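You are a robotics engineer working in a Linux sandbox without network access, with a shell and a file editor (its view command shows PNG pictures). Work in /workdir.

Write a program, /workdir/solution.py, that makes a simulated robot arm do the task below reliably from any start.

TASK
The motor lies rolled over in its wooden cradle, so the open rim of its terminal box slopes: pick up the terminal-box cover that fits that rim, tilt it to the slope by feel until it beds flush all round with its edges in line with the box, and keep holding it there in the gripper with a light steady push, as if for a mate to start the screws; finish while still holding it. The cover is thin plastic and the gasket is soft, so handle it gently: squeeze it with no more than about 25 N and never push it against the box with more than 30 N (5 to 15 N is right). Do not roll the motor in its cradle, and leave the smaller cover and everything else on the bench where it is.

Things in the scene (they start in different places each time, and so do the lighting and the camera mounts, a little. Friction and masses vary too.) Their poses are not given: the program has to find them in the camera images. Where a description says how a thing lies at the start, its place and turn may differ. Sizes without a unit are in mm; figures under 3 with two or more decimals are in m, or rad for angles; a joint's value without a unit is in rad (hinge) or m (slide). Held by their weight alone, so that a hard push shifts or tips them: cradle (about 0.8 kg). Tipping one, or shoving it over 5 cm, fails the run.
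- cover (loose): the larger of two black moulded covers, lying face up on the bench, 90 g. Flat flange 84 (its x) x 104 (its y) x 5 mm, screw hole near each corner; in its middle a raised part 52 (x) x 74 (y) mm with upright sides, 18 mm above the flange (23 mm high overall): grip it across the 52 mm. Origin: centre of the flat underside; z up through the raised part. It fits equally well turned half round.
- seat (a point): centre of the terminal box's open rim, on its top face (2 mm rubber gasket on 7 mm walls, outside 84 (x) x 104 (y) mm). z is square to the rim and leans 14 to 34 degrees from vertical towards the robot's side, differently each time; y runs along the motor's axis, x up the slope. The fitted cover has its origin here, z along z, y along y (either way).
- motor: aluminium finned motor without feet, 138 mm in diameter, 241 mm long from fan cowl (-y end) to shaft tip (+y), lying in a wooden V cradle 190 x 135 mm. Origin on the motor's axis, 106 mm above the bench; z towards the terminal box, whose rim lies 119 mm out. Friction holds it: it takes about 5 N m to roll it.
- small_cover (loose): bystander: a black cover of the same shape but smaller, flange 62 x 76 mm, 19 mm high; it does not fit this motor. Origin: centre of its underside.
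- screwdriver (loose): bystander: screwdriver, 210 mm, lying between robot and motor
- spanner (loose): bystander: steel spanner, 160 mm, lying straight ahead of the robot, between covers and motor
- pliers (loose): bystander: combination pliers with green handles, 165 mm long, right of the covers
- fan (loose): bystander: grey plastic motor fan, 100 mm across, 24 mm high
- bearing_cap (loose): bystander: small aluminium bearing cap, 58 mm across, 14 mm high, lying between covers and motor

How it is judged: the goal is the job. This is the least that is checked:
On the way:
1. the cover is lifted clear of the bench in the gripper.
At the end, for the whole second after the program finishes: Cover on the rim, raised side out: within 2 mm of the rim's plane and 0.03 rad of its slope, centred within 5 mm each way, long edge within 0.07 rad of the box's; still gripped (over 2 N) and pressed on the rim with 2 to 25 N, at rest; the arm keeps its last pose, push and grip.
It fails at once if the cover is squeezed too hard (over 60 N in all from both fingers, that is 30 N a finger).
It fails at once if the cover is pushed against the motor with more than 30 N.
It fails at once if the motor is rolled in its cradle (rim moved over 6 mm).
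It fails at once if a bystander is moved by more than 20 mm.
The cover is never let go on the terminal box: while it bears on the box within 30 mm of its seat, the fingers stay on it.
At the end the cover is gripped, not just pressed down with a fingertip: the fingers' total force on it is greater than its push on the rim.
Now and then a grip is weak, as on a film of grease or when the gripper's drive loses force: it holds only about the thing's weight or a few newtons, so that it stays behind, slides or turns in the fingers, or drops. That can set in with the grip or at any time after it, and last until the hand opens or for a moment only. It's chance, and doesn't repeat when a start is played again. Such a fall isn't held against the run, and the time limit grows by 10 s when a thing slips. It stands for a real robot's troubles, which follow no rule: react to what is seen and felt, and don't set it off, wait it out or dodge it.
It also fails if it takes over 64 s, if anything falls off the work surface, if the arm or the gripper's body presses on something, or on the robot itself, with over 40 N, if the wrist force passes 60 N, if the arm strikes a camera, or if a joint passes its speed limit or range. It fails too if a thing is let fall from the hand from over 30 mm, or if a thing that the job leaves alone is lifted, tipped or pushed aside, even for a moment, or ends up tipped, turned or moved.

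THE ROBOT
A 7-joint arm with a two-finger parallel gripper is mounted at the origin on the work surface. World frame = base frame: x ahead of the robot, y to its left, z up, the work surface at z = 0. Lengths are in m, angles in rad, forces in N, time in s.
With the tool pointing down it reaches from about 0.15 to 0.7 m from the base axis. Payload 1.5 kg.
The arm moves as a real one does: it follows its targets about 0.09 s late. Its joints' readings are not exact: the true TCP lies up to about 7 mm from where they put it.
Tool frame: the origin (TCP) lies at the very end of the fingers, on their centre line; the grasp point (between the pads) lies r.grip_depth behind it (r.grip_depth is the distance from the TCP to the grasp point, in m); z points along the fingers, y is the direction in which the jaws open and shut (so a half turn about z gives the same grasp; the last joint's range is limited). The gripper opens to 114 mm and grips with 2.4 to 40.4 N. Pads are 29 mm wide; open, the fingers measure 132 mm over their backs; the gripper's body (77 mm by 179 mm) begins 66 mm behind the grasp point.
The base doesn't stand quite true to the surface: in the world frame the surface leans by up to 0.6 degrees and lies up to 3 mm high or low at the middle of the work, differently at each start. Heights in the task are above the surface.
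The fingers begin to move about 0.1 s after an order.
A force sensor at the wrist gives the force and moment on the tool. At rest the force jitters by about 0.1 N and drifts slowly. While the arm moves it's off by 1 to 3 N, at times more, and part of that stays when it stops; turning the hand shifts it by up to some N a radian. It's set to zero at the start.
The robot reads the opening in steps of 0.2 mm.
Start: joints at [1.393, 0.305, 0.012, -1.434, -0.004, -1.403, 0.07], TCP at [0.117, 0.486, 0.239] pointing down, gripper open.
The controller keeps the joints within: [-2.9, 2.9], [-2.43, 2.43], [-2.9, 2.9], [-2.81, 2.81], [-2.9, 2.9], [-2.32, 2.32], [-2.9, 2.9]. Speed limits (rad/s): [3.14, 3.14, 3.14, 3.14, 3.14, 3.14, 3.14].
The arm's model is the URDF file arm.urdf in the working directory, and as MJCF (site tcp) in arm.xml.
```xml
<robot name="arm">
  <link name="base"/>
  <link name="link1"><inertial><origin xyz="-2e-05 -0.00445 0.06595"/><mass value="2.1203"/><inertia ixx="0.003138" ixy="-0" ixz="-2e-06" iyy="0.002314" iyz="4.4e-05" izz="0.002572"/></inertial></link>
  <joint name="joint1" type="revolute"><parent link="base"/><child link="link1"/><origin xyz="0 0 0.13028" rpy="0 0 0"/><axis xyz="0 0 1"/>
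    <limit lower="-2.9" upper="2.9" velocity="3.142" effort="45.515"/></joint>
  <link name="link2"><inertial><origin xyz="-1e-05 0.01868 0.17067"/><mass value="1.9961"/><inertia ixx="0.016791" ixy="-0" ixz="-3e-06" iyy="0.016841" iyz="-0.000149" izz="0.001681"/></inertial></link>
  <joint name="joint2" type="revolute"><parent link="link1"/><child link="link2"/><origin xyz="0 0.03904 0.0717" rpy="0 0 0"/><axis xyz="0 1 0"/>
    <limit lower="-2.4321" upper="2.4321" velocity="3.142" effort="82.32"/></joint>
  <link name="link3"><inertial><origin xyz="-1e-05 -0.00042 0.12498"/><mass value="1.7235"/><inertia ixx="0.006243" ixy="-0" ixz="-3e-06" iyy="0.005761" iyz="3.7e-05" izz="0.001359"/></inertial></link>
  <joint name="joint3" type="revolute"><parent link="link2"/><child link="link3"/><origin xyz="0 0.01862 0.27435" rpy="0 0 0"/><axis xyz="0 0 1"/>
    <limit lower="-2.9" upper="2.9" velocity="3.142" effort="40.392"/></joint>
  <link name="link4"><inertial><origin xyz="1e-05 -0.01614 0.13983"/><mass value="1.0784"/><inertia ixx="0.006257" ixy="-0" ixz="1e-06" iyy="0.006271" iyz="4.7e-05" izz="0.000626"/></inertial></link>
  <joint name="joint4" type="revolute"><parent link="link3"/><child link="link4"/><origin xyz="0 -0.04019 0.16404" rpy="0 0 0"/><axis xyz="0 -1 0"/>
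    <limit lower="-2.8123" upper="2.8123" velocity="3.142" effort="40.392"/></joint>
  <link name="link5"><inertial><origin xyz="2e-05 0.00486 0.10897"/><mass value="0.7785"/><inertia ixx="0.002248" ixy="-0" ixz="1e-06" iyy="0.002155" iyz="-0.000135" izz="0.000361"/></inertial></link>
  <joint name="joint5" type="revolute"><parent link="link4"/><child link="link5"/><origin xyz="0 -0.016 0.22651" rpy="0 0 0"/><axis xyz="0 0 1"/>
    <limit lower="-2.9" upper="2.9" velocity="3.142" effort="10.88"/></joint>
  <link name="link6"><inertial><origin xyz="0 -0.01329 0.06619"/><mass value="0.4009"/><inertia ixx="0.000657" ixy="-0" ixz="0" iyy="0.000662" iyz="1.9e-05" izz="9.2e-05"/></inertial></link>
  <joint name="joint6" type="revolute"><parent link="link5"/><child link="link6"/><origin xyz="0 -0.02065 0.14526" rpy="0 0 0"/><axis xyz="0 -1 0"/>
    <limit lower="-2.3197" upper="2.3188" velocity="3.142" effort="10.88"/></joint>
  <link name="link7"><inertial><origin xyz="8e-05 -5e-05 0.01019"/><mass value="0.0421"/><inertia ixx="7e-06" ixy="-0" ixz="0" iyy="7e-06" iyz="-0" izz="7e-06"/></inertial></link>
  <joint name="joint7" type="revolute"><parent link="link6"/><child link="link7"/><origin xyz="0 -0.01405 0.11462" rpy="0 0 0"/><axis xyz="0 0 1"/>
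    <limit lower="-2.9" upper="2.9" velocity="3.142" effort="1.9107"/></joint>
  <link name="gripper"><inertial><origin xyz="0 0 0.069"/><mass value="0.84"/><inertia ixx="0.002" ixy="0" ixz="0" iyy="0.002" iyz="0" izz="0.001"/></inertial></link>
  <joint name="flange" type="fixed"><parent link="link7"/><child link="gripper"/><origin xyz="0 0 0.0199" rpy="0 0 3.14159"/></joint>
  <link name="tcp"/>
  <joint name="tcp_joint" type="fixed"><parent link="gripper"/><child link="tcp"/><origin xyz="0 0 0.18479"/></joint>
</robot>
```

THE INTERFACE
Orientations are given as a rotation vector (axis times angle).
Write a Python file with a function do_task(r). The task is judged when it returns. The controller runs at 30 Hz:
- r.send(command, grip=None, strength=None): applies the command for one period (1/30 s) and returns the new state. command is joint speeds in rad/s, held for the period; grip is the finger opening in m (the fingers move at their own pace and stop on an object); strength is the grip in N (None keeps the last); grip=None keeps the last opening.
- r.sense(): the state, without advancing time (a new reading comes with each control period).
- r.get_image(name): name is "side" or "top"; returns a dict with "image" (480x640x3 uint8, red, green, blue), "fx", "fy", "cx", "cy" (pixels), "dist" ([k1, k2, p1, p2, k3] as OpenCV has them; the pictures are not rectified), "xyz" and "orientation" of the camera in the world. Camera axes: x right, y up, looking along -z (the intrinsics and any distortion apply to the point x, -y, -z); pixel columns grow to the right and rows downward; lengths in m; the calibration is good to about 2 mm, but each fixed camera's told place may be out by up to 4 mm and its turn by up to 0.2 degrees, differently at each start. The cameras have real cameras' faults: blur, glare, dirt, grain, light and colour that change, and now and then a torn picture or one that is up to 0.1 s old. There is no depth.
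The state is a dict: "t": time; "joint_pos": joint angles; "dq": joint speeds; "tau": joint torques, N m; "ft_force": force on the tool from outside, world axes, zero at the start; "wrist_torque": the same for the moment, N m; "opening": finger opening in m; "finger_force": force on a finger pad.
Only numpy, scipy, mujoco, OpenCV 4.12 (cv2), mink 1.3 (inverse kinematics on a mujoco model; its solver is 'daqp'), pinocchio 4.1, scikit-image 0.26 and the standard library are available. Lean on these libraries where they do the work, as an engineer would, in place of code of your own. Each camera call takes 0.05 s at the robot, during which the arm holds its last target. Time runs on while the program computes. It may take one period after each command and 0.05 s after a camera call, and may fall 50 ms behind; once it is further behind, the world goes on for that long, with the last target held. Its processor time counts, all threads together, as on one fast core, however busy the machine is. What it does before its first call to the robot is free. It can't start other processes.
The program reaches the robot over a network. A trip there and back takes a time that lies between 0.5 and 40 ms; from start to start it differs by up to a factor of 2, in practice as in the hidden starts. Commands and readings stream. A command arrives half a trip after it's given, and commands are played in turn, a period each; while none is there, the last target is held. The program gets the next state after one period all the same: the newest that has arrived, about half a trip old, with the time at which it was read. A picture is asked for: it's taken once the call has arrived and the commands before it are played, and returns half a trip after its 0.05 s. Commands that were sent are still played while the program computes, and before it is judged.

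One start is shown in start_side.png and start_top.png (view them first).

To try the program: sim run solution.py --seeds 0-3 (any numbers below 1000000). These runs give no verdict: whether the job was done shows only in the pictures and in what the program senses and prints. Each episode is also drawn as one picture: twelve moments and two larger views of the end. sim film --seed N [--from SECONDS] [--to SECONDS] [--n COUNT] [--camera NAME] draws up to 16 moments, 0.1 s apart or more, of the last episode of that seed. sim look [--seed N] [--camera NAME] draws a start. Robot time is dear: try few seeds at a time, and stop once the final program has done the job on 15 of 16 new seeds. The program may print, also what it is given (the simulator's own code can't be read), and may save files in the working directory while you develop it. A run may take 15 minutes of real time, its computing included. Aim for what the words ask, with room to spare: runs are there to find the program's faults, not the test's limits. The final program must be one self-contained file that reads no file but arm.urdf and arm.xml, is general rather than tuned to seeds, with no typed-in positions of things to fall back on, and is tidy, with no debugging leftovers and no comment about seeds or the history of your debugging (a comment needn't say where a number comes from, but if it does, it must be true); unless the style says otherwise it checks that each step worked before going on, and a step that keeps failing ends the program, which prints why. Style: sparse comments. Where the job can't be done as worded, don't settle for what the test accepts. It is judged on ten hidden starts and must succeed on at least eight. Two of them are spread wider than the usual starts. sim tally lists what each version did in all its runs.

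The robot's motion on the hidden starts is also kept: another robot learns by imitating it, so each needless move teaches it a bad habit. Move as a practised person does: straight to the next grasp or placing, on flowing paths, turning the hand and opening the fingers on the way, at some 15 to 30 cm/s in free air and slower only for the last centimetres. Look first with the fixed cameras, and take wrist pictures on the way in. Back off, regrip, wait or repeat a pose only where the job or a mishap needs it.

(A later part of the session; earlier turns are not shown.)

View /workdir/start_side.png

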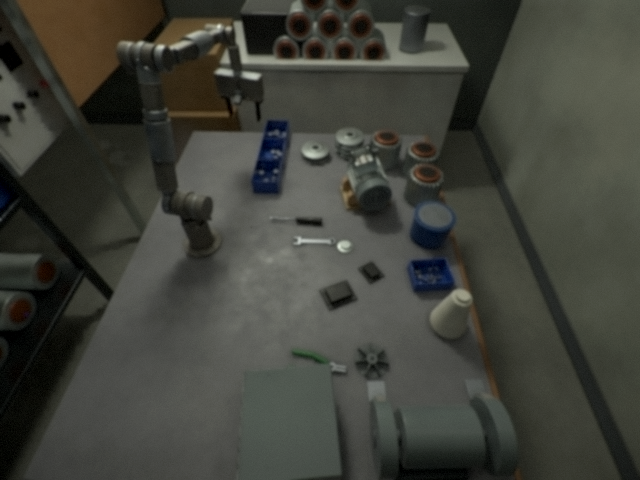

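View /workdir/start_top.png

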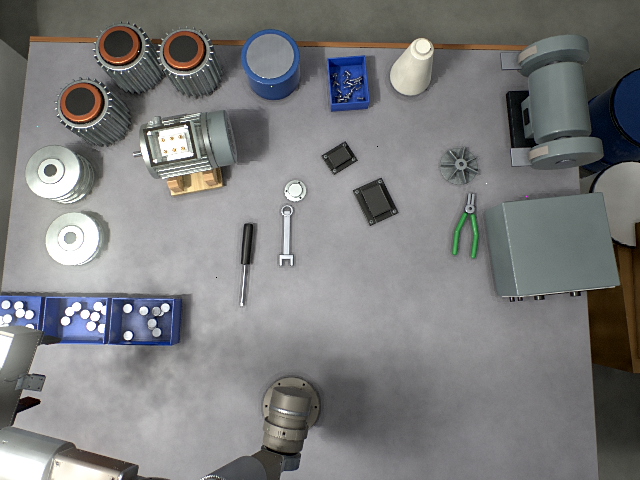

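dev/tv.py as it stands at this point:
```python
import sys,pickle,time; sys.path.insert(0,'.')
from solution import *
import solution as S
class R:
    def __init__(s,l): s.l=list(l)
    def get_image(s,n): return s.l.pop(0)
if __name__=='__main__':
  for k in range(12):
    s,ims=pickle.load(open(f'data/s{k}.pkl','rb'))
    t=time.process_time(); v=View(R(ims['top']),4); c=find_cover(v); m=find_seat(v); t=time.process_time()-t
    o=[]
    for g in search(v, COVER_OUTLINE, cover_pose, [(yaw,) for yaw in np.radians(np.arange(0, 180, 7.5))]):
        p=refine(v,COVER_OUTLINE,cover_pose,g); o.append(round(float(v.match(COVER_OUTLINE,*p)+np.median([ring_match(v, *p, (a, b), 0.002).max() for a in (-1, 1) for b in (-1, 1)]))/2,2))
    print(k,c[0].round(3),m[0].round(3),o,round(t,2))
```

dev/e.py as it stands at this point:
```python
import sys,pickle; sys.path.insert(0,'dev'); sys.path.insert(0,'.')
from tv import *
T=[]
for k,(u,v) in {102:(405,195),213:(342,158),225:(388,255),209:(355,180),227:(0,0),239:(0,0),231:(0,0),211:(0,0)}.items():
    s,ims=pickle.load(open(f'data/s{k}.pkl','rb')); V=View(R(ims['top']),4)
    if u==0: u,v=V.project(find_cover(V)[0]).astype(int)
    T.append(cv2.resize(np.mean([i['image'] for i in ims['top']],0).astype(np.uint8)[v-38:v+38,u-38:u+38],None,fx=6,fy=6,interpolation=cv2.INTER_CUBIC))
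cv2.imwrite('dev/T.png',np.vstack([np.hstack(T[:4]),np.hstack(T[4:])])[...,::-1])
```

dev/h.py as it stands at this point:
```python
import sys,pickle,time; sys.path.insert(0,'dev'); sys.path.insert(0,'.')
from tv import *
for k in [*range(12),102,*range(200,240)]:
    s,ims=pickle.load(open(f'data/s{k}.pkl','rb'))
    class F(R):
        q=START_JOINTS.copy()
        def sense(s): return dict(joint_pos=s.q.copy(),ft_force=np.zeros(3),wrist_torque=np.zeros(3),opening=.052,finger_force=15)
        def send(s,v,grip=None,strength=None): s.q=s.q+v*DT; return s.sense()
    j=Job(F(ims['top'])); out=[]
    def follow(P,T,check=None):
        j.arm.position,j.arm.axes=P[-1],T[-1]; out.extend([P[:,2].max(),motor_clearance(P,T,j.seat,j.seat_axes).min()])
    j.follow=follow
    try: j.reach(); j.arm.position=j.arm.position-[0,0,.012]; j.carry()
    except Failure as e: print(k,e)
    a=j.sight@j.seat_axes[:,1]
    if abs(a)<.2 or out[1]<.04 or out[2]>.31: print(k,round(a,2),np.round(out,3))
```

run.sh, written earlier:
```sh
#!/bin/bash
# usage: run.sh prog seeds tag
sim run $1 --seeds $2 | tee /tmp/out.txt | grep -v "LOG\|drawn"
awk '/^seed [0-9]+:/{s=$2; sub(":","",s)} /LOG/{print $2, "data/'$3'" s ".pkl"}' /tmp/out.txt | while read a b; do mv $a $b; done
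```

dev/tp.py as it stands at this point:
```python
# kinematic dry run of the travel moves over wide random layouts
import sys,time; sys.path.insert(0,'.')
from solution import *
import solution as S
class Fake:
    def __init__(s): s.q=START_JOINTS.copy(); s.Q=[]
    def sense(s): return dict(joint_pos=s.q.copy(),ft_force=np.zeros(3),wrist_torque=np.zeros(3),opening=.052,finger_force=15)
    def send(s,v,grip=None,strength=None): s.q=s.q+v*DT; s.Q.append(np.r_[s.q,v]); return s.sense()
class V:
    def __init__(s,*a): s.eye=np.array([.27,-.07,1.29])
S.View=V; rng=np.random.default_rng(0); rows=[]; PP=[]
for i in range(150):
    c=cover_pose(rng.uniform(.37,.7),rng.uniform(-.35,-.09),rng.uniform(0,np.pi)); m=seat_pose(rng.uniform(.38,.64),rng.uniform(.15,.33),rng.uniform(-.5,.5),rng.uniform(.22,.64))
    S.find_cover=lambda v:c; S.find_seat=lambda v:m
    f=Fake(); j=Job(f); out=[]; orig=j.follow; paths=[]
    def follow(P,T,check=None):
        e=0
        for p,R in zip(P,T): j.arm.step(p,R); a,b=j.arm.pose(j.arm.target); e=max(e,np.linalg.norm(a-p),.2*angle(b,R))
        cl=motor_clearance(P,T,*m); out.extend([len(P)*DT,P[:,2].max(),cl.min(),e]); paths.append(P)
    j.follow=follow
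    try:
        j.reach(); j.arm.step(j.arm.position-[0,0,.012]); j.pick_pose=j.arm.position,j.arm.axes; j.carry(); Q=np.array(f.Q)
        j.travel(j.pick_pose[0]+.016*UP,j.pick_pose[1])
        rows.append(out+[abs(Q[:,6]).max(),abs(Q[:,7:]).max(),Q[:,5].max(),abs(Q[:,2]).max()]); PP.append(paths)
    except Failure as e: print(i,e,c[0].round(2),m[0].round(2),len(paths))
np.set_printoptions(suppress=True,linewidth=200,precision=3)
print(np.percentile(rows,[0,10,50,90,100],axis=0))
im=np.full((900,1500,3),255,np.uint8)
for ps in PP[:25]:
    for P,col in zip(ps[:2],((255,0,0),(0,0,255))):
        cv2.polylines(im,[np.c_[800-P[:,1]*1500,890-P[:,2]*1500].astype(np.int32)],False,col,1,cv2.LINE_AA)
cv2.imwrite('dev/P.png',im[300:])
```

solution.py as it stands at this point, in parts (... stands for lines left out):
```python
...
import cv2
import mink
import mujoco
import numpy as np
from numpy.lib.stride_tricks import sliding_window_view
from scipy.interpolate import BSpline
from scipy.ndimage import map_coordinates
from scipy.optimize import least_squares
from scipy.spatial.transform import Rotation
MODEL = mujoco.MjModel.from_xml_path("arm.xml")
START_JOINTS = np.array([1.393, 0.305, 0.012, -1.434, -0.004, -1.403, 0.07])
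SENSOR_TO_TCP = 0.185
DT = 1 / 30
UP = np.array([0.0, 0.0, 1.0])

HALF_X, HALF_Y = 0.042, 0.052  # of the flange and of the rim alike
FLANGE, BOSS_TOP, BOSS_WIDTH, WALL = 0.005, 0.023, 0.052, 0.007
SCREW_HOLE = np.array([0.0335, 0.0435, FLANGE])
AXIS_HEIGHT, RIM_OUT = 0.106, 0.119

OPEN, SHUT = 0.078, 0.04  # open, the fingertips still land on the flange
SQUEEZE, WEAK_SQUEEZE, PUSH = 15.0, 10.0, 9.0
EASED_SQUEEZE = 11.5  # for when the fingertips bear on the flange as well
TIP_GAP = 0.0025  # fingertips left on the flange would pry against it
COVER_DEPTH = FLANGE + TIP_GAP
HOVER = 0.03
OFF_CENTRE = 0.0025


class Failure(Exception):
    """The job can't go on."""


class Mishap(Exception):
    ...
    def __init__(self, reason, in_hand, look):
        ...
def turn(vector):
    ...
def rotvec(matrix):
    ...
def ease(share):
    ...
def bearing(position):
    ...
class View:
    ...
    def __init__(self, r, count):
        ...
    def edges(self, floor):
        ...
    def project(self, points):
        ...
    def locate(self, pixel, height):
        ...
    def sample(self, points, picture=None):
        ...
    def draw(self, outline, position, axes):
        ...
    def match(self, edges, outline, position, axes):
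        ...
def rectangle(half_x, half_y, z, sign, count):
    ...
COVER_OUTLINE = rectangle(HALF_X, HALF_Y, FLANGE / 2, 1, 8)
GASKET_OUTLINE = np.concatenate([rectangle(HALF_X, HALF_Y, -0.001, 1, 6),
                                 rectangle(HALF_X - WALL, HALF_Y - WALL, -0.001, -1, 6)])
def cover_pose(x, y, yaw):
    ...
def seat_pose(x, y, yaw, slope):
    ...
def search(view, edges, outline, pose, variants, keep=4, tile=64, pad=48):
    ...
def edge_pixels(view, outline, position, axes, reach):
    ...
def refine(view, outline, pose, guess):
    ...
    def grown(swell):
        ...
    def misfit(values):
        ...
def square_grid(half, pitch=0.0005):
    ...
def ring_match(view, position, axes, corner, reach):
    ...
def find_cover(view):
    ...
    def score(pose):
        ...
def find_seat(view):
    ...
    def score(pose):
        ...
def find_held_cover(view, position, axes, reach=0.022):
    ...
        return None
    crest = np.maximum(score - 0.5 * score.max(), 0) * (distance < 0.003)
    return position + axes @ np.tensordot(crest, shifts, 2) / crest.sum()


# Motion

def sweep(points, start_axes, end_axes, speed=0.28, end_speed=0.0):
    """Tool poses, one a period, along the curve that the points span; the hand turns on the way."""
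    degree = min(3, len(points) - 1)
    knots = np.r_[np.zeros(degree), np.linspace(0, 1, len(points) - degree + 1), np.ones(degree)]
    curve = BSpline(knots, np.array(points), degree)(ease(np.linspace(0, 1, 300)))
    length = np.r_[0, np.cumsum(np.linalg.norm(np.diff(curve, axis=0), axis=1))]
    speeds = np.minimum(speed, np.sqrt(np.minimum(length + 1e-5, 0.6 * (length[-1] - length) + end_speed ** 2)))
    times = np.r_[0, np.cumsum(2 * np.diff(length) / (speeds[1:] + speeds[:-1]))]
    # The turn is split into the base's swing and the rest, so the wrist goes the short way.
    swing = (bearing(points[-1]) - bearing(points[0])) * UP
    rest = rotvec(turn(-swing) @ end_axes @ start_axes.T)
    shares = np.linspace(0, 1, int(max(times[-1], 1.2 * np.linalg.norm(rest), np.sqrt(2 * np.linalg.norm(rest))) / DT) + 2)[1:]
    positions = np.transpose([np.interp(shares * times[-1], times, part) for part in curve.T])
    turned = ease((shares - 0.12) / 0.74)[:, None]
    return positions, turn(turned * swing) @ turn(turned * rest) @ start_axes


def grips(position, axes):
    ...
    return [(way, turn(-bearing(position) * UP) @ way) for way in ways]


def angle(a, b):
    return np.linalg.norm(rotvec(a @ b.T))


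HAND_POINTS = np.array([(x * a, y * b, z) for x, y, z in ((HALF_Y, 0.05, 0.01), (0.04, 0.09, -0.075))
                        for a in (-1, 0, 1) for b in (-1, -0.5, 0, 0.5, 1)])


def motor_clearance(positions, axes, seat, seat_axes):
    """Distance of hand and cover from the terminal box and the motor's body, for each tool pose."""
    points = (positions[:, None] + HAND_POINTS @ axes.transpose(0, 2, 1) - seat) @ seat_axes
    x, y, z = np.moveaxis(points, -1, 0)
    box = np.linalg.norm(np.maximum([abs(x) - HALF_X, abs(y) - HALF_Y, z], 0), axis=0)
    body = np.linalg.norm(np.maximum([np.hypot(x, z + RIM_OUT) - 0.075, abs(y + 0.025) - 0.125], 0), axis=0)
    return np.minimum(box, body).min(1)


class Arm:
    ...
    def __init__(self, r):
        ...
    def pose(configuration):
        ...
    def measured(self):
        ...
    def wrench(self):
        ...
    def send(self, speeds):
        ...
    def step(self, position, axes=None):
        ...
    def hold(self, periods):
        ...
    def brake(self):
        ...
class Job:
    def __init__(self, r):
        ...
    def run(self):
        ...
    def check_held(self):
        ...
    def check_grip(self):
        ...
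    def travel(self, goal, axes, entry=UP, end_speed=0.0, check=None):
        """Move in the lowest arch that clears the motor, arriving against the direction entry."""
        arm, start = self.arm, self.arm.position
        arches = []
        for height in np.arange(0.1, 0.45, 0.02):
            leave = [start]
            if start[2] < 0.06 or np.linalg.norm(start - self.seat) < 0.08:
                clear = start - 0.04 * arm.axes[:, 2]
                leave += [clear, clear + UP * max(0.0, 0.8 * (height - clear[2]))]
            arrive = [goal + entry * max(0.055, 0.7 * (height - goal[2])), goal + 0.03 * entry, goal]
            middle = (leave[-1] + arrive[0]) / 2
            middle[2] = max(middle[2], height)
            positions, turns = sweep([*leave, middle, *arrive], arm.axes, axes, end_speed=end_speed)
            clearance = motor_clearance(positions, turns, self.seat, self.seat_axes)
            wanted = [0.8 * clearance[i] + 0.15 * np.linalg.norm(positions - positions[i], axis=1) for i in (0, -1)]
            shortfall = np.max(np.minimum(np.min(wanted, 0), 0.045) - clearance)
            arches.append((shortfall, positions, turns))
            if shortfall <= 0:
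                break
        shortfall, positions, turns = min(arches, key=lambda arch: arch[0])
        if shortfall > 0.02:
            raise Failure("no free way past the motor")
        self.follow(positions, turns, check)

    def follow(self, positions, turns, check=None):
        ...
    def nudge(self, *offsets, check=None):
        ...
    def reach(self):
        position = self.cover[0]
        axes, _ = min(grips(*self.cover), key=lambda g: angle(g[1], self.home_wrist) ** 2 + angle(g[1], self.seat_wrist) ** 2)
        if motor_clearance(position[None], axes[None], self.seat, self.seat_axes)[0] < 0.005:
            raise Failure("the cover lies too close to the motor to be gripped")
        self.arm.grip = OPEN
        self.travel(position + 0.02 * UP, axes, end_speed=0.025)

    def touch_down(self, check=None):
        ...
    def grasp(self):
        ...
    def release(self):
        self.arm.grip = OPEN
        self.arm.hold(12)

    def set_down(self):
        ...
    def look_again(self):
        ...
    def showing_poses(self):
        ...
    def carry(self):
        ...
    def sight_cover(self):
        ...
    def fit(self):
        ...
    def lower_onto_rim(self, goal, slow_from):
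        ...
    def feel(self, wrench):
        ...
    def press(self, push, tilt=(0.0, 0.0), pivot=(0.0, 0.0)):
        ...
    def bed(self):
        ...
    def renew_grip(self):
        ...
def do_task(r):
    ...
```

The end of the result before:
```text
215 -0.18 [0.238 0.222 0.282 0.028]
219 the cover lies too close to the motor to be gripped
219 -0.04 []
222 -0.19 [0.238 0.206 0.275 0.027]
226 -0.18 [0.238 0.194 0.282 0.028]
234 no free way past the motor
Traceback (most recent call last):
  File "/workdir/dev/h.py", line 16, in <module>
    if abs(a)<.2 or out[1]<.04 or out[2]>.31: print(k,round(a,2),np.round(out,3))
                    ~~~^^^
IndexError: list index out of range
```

```bash
cd /workdir; cat > dev/e.py <<'E'
import sys,pickle; sys.path.insert(0,'dev'); sys.path.insert(0,'.')
from tv import *
T=[]
for k in (219,234,223,228,238,1):
    s,ims=pickle.load(open(f'data/s{k}.pkl','rb')); V=View(R(ims['top']),4); p,A=find_seat(V); c,B=find_cover(V)
    u,v=V.project(p+A@[0,-.09,-.1]).astype(int); o=np.array([u-80,v-65]); S=4
    im=cv2.resize(np.mean([i['image'] for i in ims['top']],0).astype(np.uint8)[o[1]:o[1]+130,o[0]:o[0]+160],None,fx=S,fy=S,interpolation=cv2.INTER_CUBIC)
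    d=lambda P,col: cv2.polylines(im,[np.rint((V.project(P)-o+.5)*S-.5).astype(np.int32)],True,col,1,cv2.LINE_AA)
    t=np.linspace(0,6.283,50)
    for y,col in((-.13,(255,0,0)),(.06,(0,0,255))): d(p+np.c_[.069*np.cos(t),t*0+y,.069*np.sin(t)-.119]@A.T,col)
    d(p+np.array([[0,.06,-.119],[0,.111,-.119]])@A.T,(255,255,0))
    d(c+np.array([[a*.09,b*.0385,.106] for a,b in((1,1),(1,-1),(-1,-1),(-1,1))])@B.T,(0,255,0))
    T.append(im)
cv2.imwrite('dev/T.png',np.vstack([np.hstack(T[:3]),np.hstack(T[3:])])[...,::-1])
E
python dev/e.py
```

View /workdir/dev/T.png

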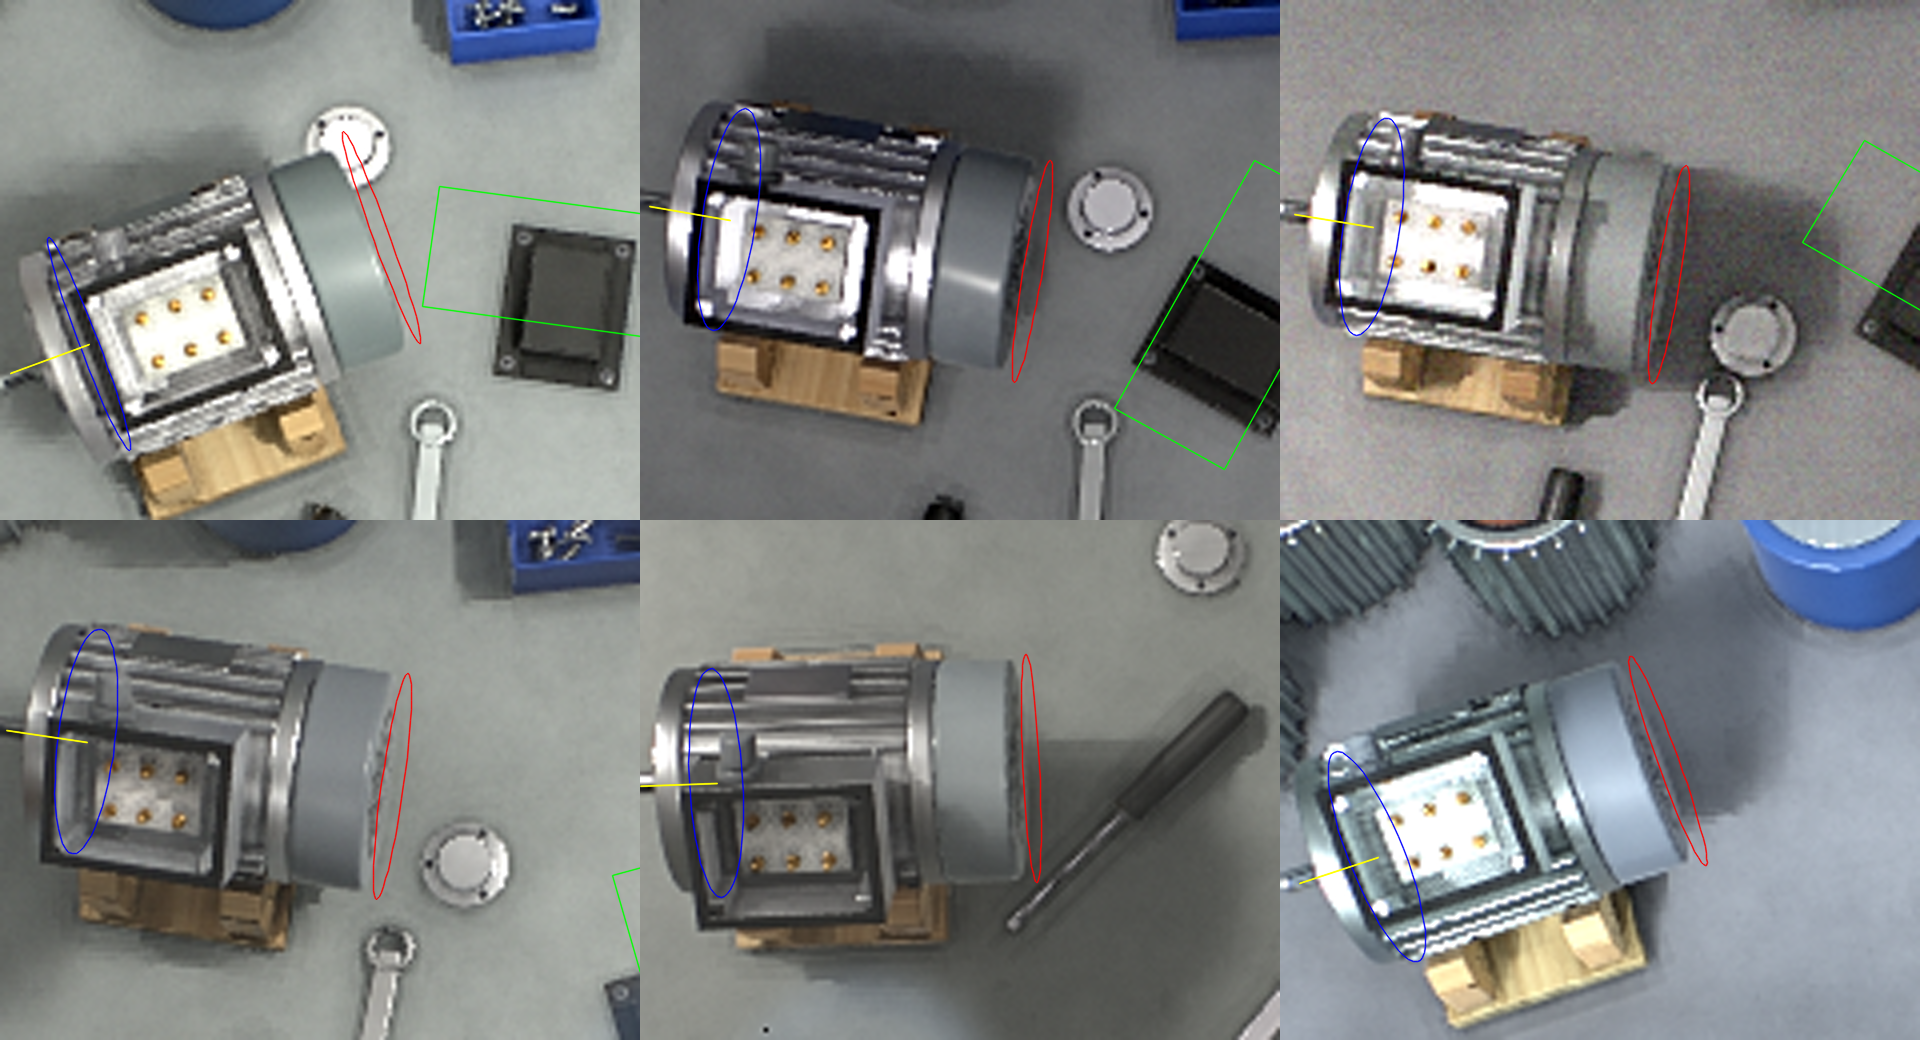

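```bash
cd /workdir; python - <<'E'
s=open('solution.py').read()
def rep(a,b):
    global s
    assert s.count(a)==1,a
    s=s.replace(a,b)
rep("AXIS_HEIGHT, RIM_OUT = 0.106, 0.119","AXIS_HEIGHT, RIM_OUT, MOTOR_RADIUS, MOTOR_HALF = 0.106, 0.119, 0.07, 0.121")
rep("np.hypot(x, z + RIM_OUT) - 0.075, abs(y + 0.025) - 0.125]","np.hypot(x, z + RIM_OUT) - MOTOR_RADIUS, abs(y) - MOTOR_HALF]")
rep('''HAND_POINTS = np.array([(x * a, y * b, z) for x, y, z in ((HALF_Y, 0.05, 0.01), (0.04, 0.09, -0.075))
                        for a in (-1, 0, 1) for b in (-1, -0.5, 0, 0.5, 1)])
''','''# In the tool frame: the held cover, the gripper's body and the bracket on its side.
HAND_POINTS = np.array([(x * a, y * b, z) for x, y, z in ((HALF_Y, 0.05, 0.01), (0.04, 0.09, -0.075))
                        for a in (-1, 0, 1) for b in (-1, -0.5, 0, 0.5, 1)]
                       + [(-0.085, y, -0.085) for y in (-0.015, 0.015)])
''')
rep("def sweep(points, start_axes, end_axes, speed=0.28, end_speed=0.0):","def sweep(points, start_axes, end_axes, end_speed=0.0, turning=0.74):")
rep("np.minimum(speed, np.sqrt(np.minimum(length","np.minimum(CRUISE, np.sqrt(np.minimum(length")
rep("HOVER = 0.03\n","HOVER = 0.03\nCRUISE = 0.28\n")
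rep('''    shares = np.linspace(0, 1, int(max(times[-1], 1.2 * np.linalg.norm(rest), np.sqrt(2 * np.linalg.norm(rest))) / DT) + 2)[1:]
''','''    duration = max(times[-1], 0.9 * np.linalg.norm(rest) / turning, np.sqrt(2 * np.linalg.norm(rest)))
    shares = np.linspace(0, 1, int(duration / DT) + 2)[1:]
''')
rep("ease((shares - 0.12) / 0.74)","ease((shares - 0.5) / turning + 0.5)")
rep("sweep([*leave, middle, *arrive], arm.axes, axes, end_speed=end_speed)","sweep([*leave, middle, *arrive], arm.axes, axes, end_speed, 0.45 if steep else 0.74)")
rep('''        for height in np.arange(0.1, 0.45, 0.02):
            leave = [start]
''','''        shapes = [(height, steep) for height in np.arange(0.1, 0.43, 0.02) for steep in (False, True)]
        for height, steep in sorted(shapes, key=lambda shape: shape[0] + 0.07 * shape[1]):
            rise, fall = (max(0.0, height - end[2]) for end in (start, goal))
            near, far = (0.75, 1.0) if steep else (0.0, 0.7)
            leave = [start]
''')
rep('''                clear = start - 0.04 * arm.axes[:, 2]
                leave += [clear, clear + UP * max(0.0, 0.8 * (height - clear[2]))]
            arrive = [goal + entry * max(0.055, 0.7 * (height - goal[2])), goal + 0.03 * entry, goal]
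''','''                leave += [start - arm.axes[:, 2] * length for length in (max(0.04, near * rise), max(0.055, far * rise))]
            arrive = [goal + entry * length for length in (max(0.055, far * fall), max(0.03, near * fall), 0)]
''')
a=s.index("        axes, _ = min(grips(*self.cover)"); b=s.index("        self.arm.grip = OPEN\n        self.travel")
s=s[:a]+'''        options = []
        for axes, wrist in grips(*self.cover):
            clearance = motor_clearance(position[None] + 0.02 * UP, axes[None], self.seat, self.seat_axes)[0]
            turning = angle(wrist, self.home_wrist) ** 2 + angle(wrist, self.seat_wrist) ** 2
            if clearance > 0.002 and angle(wrist, self.home_wrist) < 2.6:
                options.append((clearance < 0.015, turning, axes))
        if not options:
            raise Failure("the cover lies too close to the motor to be gripped")
        axes = min(options, key=lambda option: option[:2])[2]
'''+s[b:]
open('solution.py','w').write(s)
E
python dev/h.py; sed -i 's/rng.uniform(.15,.33)/rng.uniform(.08,.35)/; s/print(i,e,c/print(i,e,c/' dev/tp.py; OMP_NUM_THREADS=1 python dev/tp.py
```

View /workdir/dev/P.png

```text
215 -0.18 [0.238 0.221 0.282 0.028]
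219 -0.04 [0.407 0.017 0.38  0.017]
222 -0.19 [0.238 0.205 0.274 0.027]
226 -0.18 [0.238 0.203 0.281 0.028]
237 -0.17 [0.282 0.048 0.287 0.027]
47 the cover lies too close to the motor to be gripped [ 0.48 -0.1   0.  ] [0.51 0.09 0.2 ] 0
[[ 3.233  0.238  0.015  0.     2.333  0.272  0.015  0.     2.3    0.27   0.015  0.     0.308  0.697 -1.185  0.012]
 [ 3.533  0.238  0.046  0.     2.593  0.282  0.027  0.     2.533  0.279  0.028  0.     0.691  0.76  -1.076  0.012]
 [ 3.967  0.238  0.056  0.     3.     0.292  0.027  0.     3.     0.292  0.028  0.     1.246  0.946 -0.893  0.012]
 [ 4.4    0.297  0.166  0.     3.54   0.305  0.028  0.     3.54   0.307  0.028  0.     1.867  1.792 -0.739  0.012]
 [ 4.767  0.407  0.309  0.     4.367  0.426  0.028  0.     4.367  0.419  0.028  0.002  2.259  2.187 -0.556  0.013]]
```

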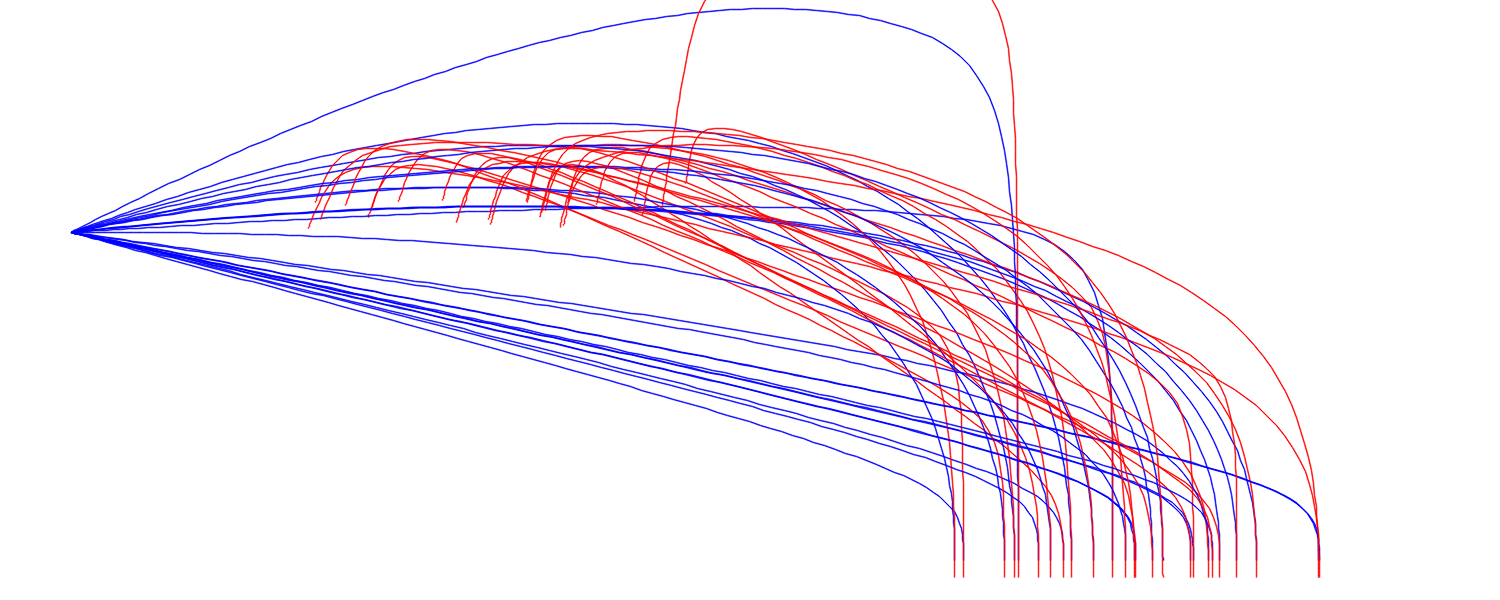

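```bash
cd /workdir; python - <<'E'
s=open('solution.py').read()
s=s.replace("0.8 * clearance[i] + 0.15 * np.linalg.norm(positions - positions[i], axis=1) for","0.8 * clearance[i] + 0.25 * np.hypot(*(positions - positions[i]).T[:2]) for")
s=s.replace("0.9 * np.linalg.norm(rest) / turning","np.linalg.norm(rest) / turning")
open('solution.py','w').write(s)
E
python dev/h.py;  OMP_NUM_THREADS=1 python dev/tp.py; cat solution.py dev/log.py > dev/p.py; dev/run.sh dev/p.py 219,234,102,225,238,33 b
```

```text
215 -0.18 [0.238 0.221 0.282 0.028]
219 -0.04 [0.293 0.017 0.311 0.015]
222 -0.19 [0.238 0.205 0.274 0.027]
226 -0.18 [0.238 0.203 0.281 0.028]
237 -0.17 [0.282 0.048 0.287 0.027]
47 the cover lies too close to the motor to be gripped [ 0.48 -0.1   0.  ] [0.51 0.09 0.2 ] 0
[[ 3.233  0.238  0.015  0.     2.367  0.272  0.013  0.     2.333  0.27   0.015  0.     0.308  0.697 -1.185  0.012]
 [ 3.533  0.238  0.046  0.     2.567  0.283  0.027  0.     2.567  0.28   0.028  0.     0.688  0.751 -1.079  0.012]
 [ 3.967  0.238  0.056  0.     3.067  0.293  0.027  0.     3.067  0.294  0.028  0.     1.248  0.944 -0.893  0.012]
 [ 4.4    0.293  0.166  0.     3.607  0.308  0.028  0.     3.54   0.306  0.028  0.     1.867  1.664 -0.739  0.012]
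 [ 4.767  0.407  0.309  0.     4.867  0.422  0.028  0.     4.867  0.419  0.028  0.     2.259  2.018 -0.556  0.014]]
seed 219: ran (26.93 s, 0.38 s of it while the program computed)
  peaks (forces smoothed over 0.04 s; joint_speed as a share of its limit): {'wrist_N': 12.05, 'joint_speed': 0.52}
  printed:
    the grip went weak; gripping anew
    the cover slipped out; gripping anew
      see [2.6 6.9] [0.87, 0.9]
      see [ 1.3 -0.3] [0.86, 0.9]
    Cover bedded and held: off centre [ 1.3 -0.3] mm, push 8.4 N bearing at [-3.  2.] mm, squeeze 15.0 N
      t 24.4 push 8.3..8.6 cop [-2.  8.] moved 0.01 ff 15.0 max 15.0 tilt [-0.008  0.055] h -2.0
seed 234: ran (16.03 s, 0.27 s of it while the program computed)
  peaks (forces smoothed over 0.04 s; joint_speed as a share of its limit): {'wrist_N': 13.59, 'joint_speed': 0.33}
  printed:
      see None [0.57, 0.77]
      see [ 2.7 -0.1] [0.91, 0.91]
      see None [0.6, 0.79]
    Cover bedded and held: centring last seen while hovering, push 8.4 N bearing at [9. 4.] mm, squeeze 15.0 N
      t 13.5 push 8.4..8.6 cop [6. 5.] moved 0.01 ff 15.0 max 15.0 tilt [-0.004 -0.012] h 1.6
seed 102: ran (15.87 s, 0.27 s of it while the program computed)
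  peaks (forces smoothed over 0.04 s; joint_speed as a share of its limit): {'wrist_N': 11.16, 'joint_speed': 0.26}
  printed:
      see [2.5 2.8] [0.82, 0.85]
      see [0.2 0.4] [0.81, 0.82]
    Cover bedded and held: off centre [0.2 0.4] mm, push 10.3 N bearing at [-10.   8.] mm, squeeze 15.0 N
      t 13.3 push 10.1..10.4 cop [-11.   8.] moved 0.01 ff 15.0 max 15.1 tilt [-0.007  0.004] h -0.7
seed 225: ran (15.35 s, 0.28 s of it while the program computed)
  peaks (forces smoothed over 0.04 s; joint_speed as a share of its limit): {'wrist_N': 13.82, 'joint_speed': 0.3}
  printed:
      see [7.  1.2] [0.89, 0.84]
      see [0.6 0.3] [0.89, 0.89]
    Cover bedded and held: off centre [0.6 0.3] mm, push 8.8 N bearing at [-6. 14.] mm, squeeze 15.0 N
      t 12.8 push 8.6..8.9 cop [-4. 15.] moved 0.01 ff 15.0 max 15.1 tilt [-0.009  0.008] h -0.1
seed 238: ran (16.1 s, 0.28 s of it while the program computed)
  peaks (forces smoothed over 0.04 s; joint_speed as a share of its limit): {'wrist_N': 14.76, 'joint_speed': 0.4}
  printed:
      see [-3.   4.1] [0.69, 0.81]
      see [0.5 0. ] [0.67, 0.79]
    Cover bedded and held: off centre [0.5 0. ] mm, push 9.4 N bearing at [-3.  9.] mm, squeeze 15.0 N
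      t 13.6 push 9.2..9.5 cop [-3.  7.] moved 0.01 ff 15.0 max 15.0 tilt [-0.002  0.003] h -3.7
seed 33: ran (23.12 s, 0.39 s of it while the program computed)
  peaks (forces smoothed over 0.04 s; joint_speed as a share of its limit): {'wrist_N': 10.37, 'joint_speed': 0.45}
  printed:
    the grip went weak; gripping anew
    the cover slipped out; gripping anew
      see None [0.67, 0.63]
      see [-0.1  4. ] [0.77, 0.72]
      see None [0.68, 0.68]
    Cover bedded and held: centring last seen while hovering, push 9.4 N bearing at [-10.  19.] mm, squeeze 15.0 N
      t 20.6 push 9.4..9.7 cop [-10.  16.] moved 0.01 ff 15.0 max 15.0 tilt [-0.012  0.001] h -0.9
6 run
```

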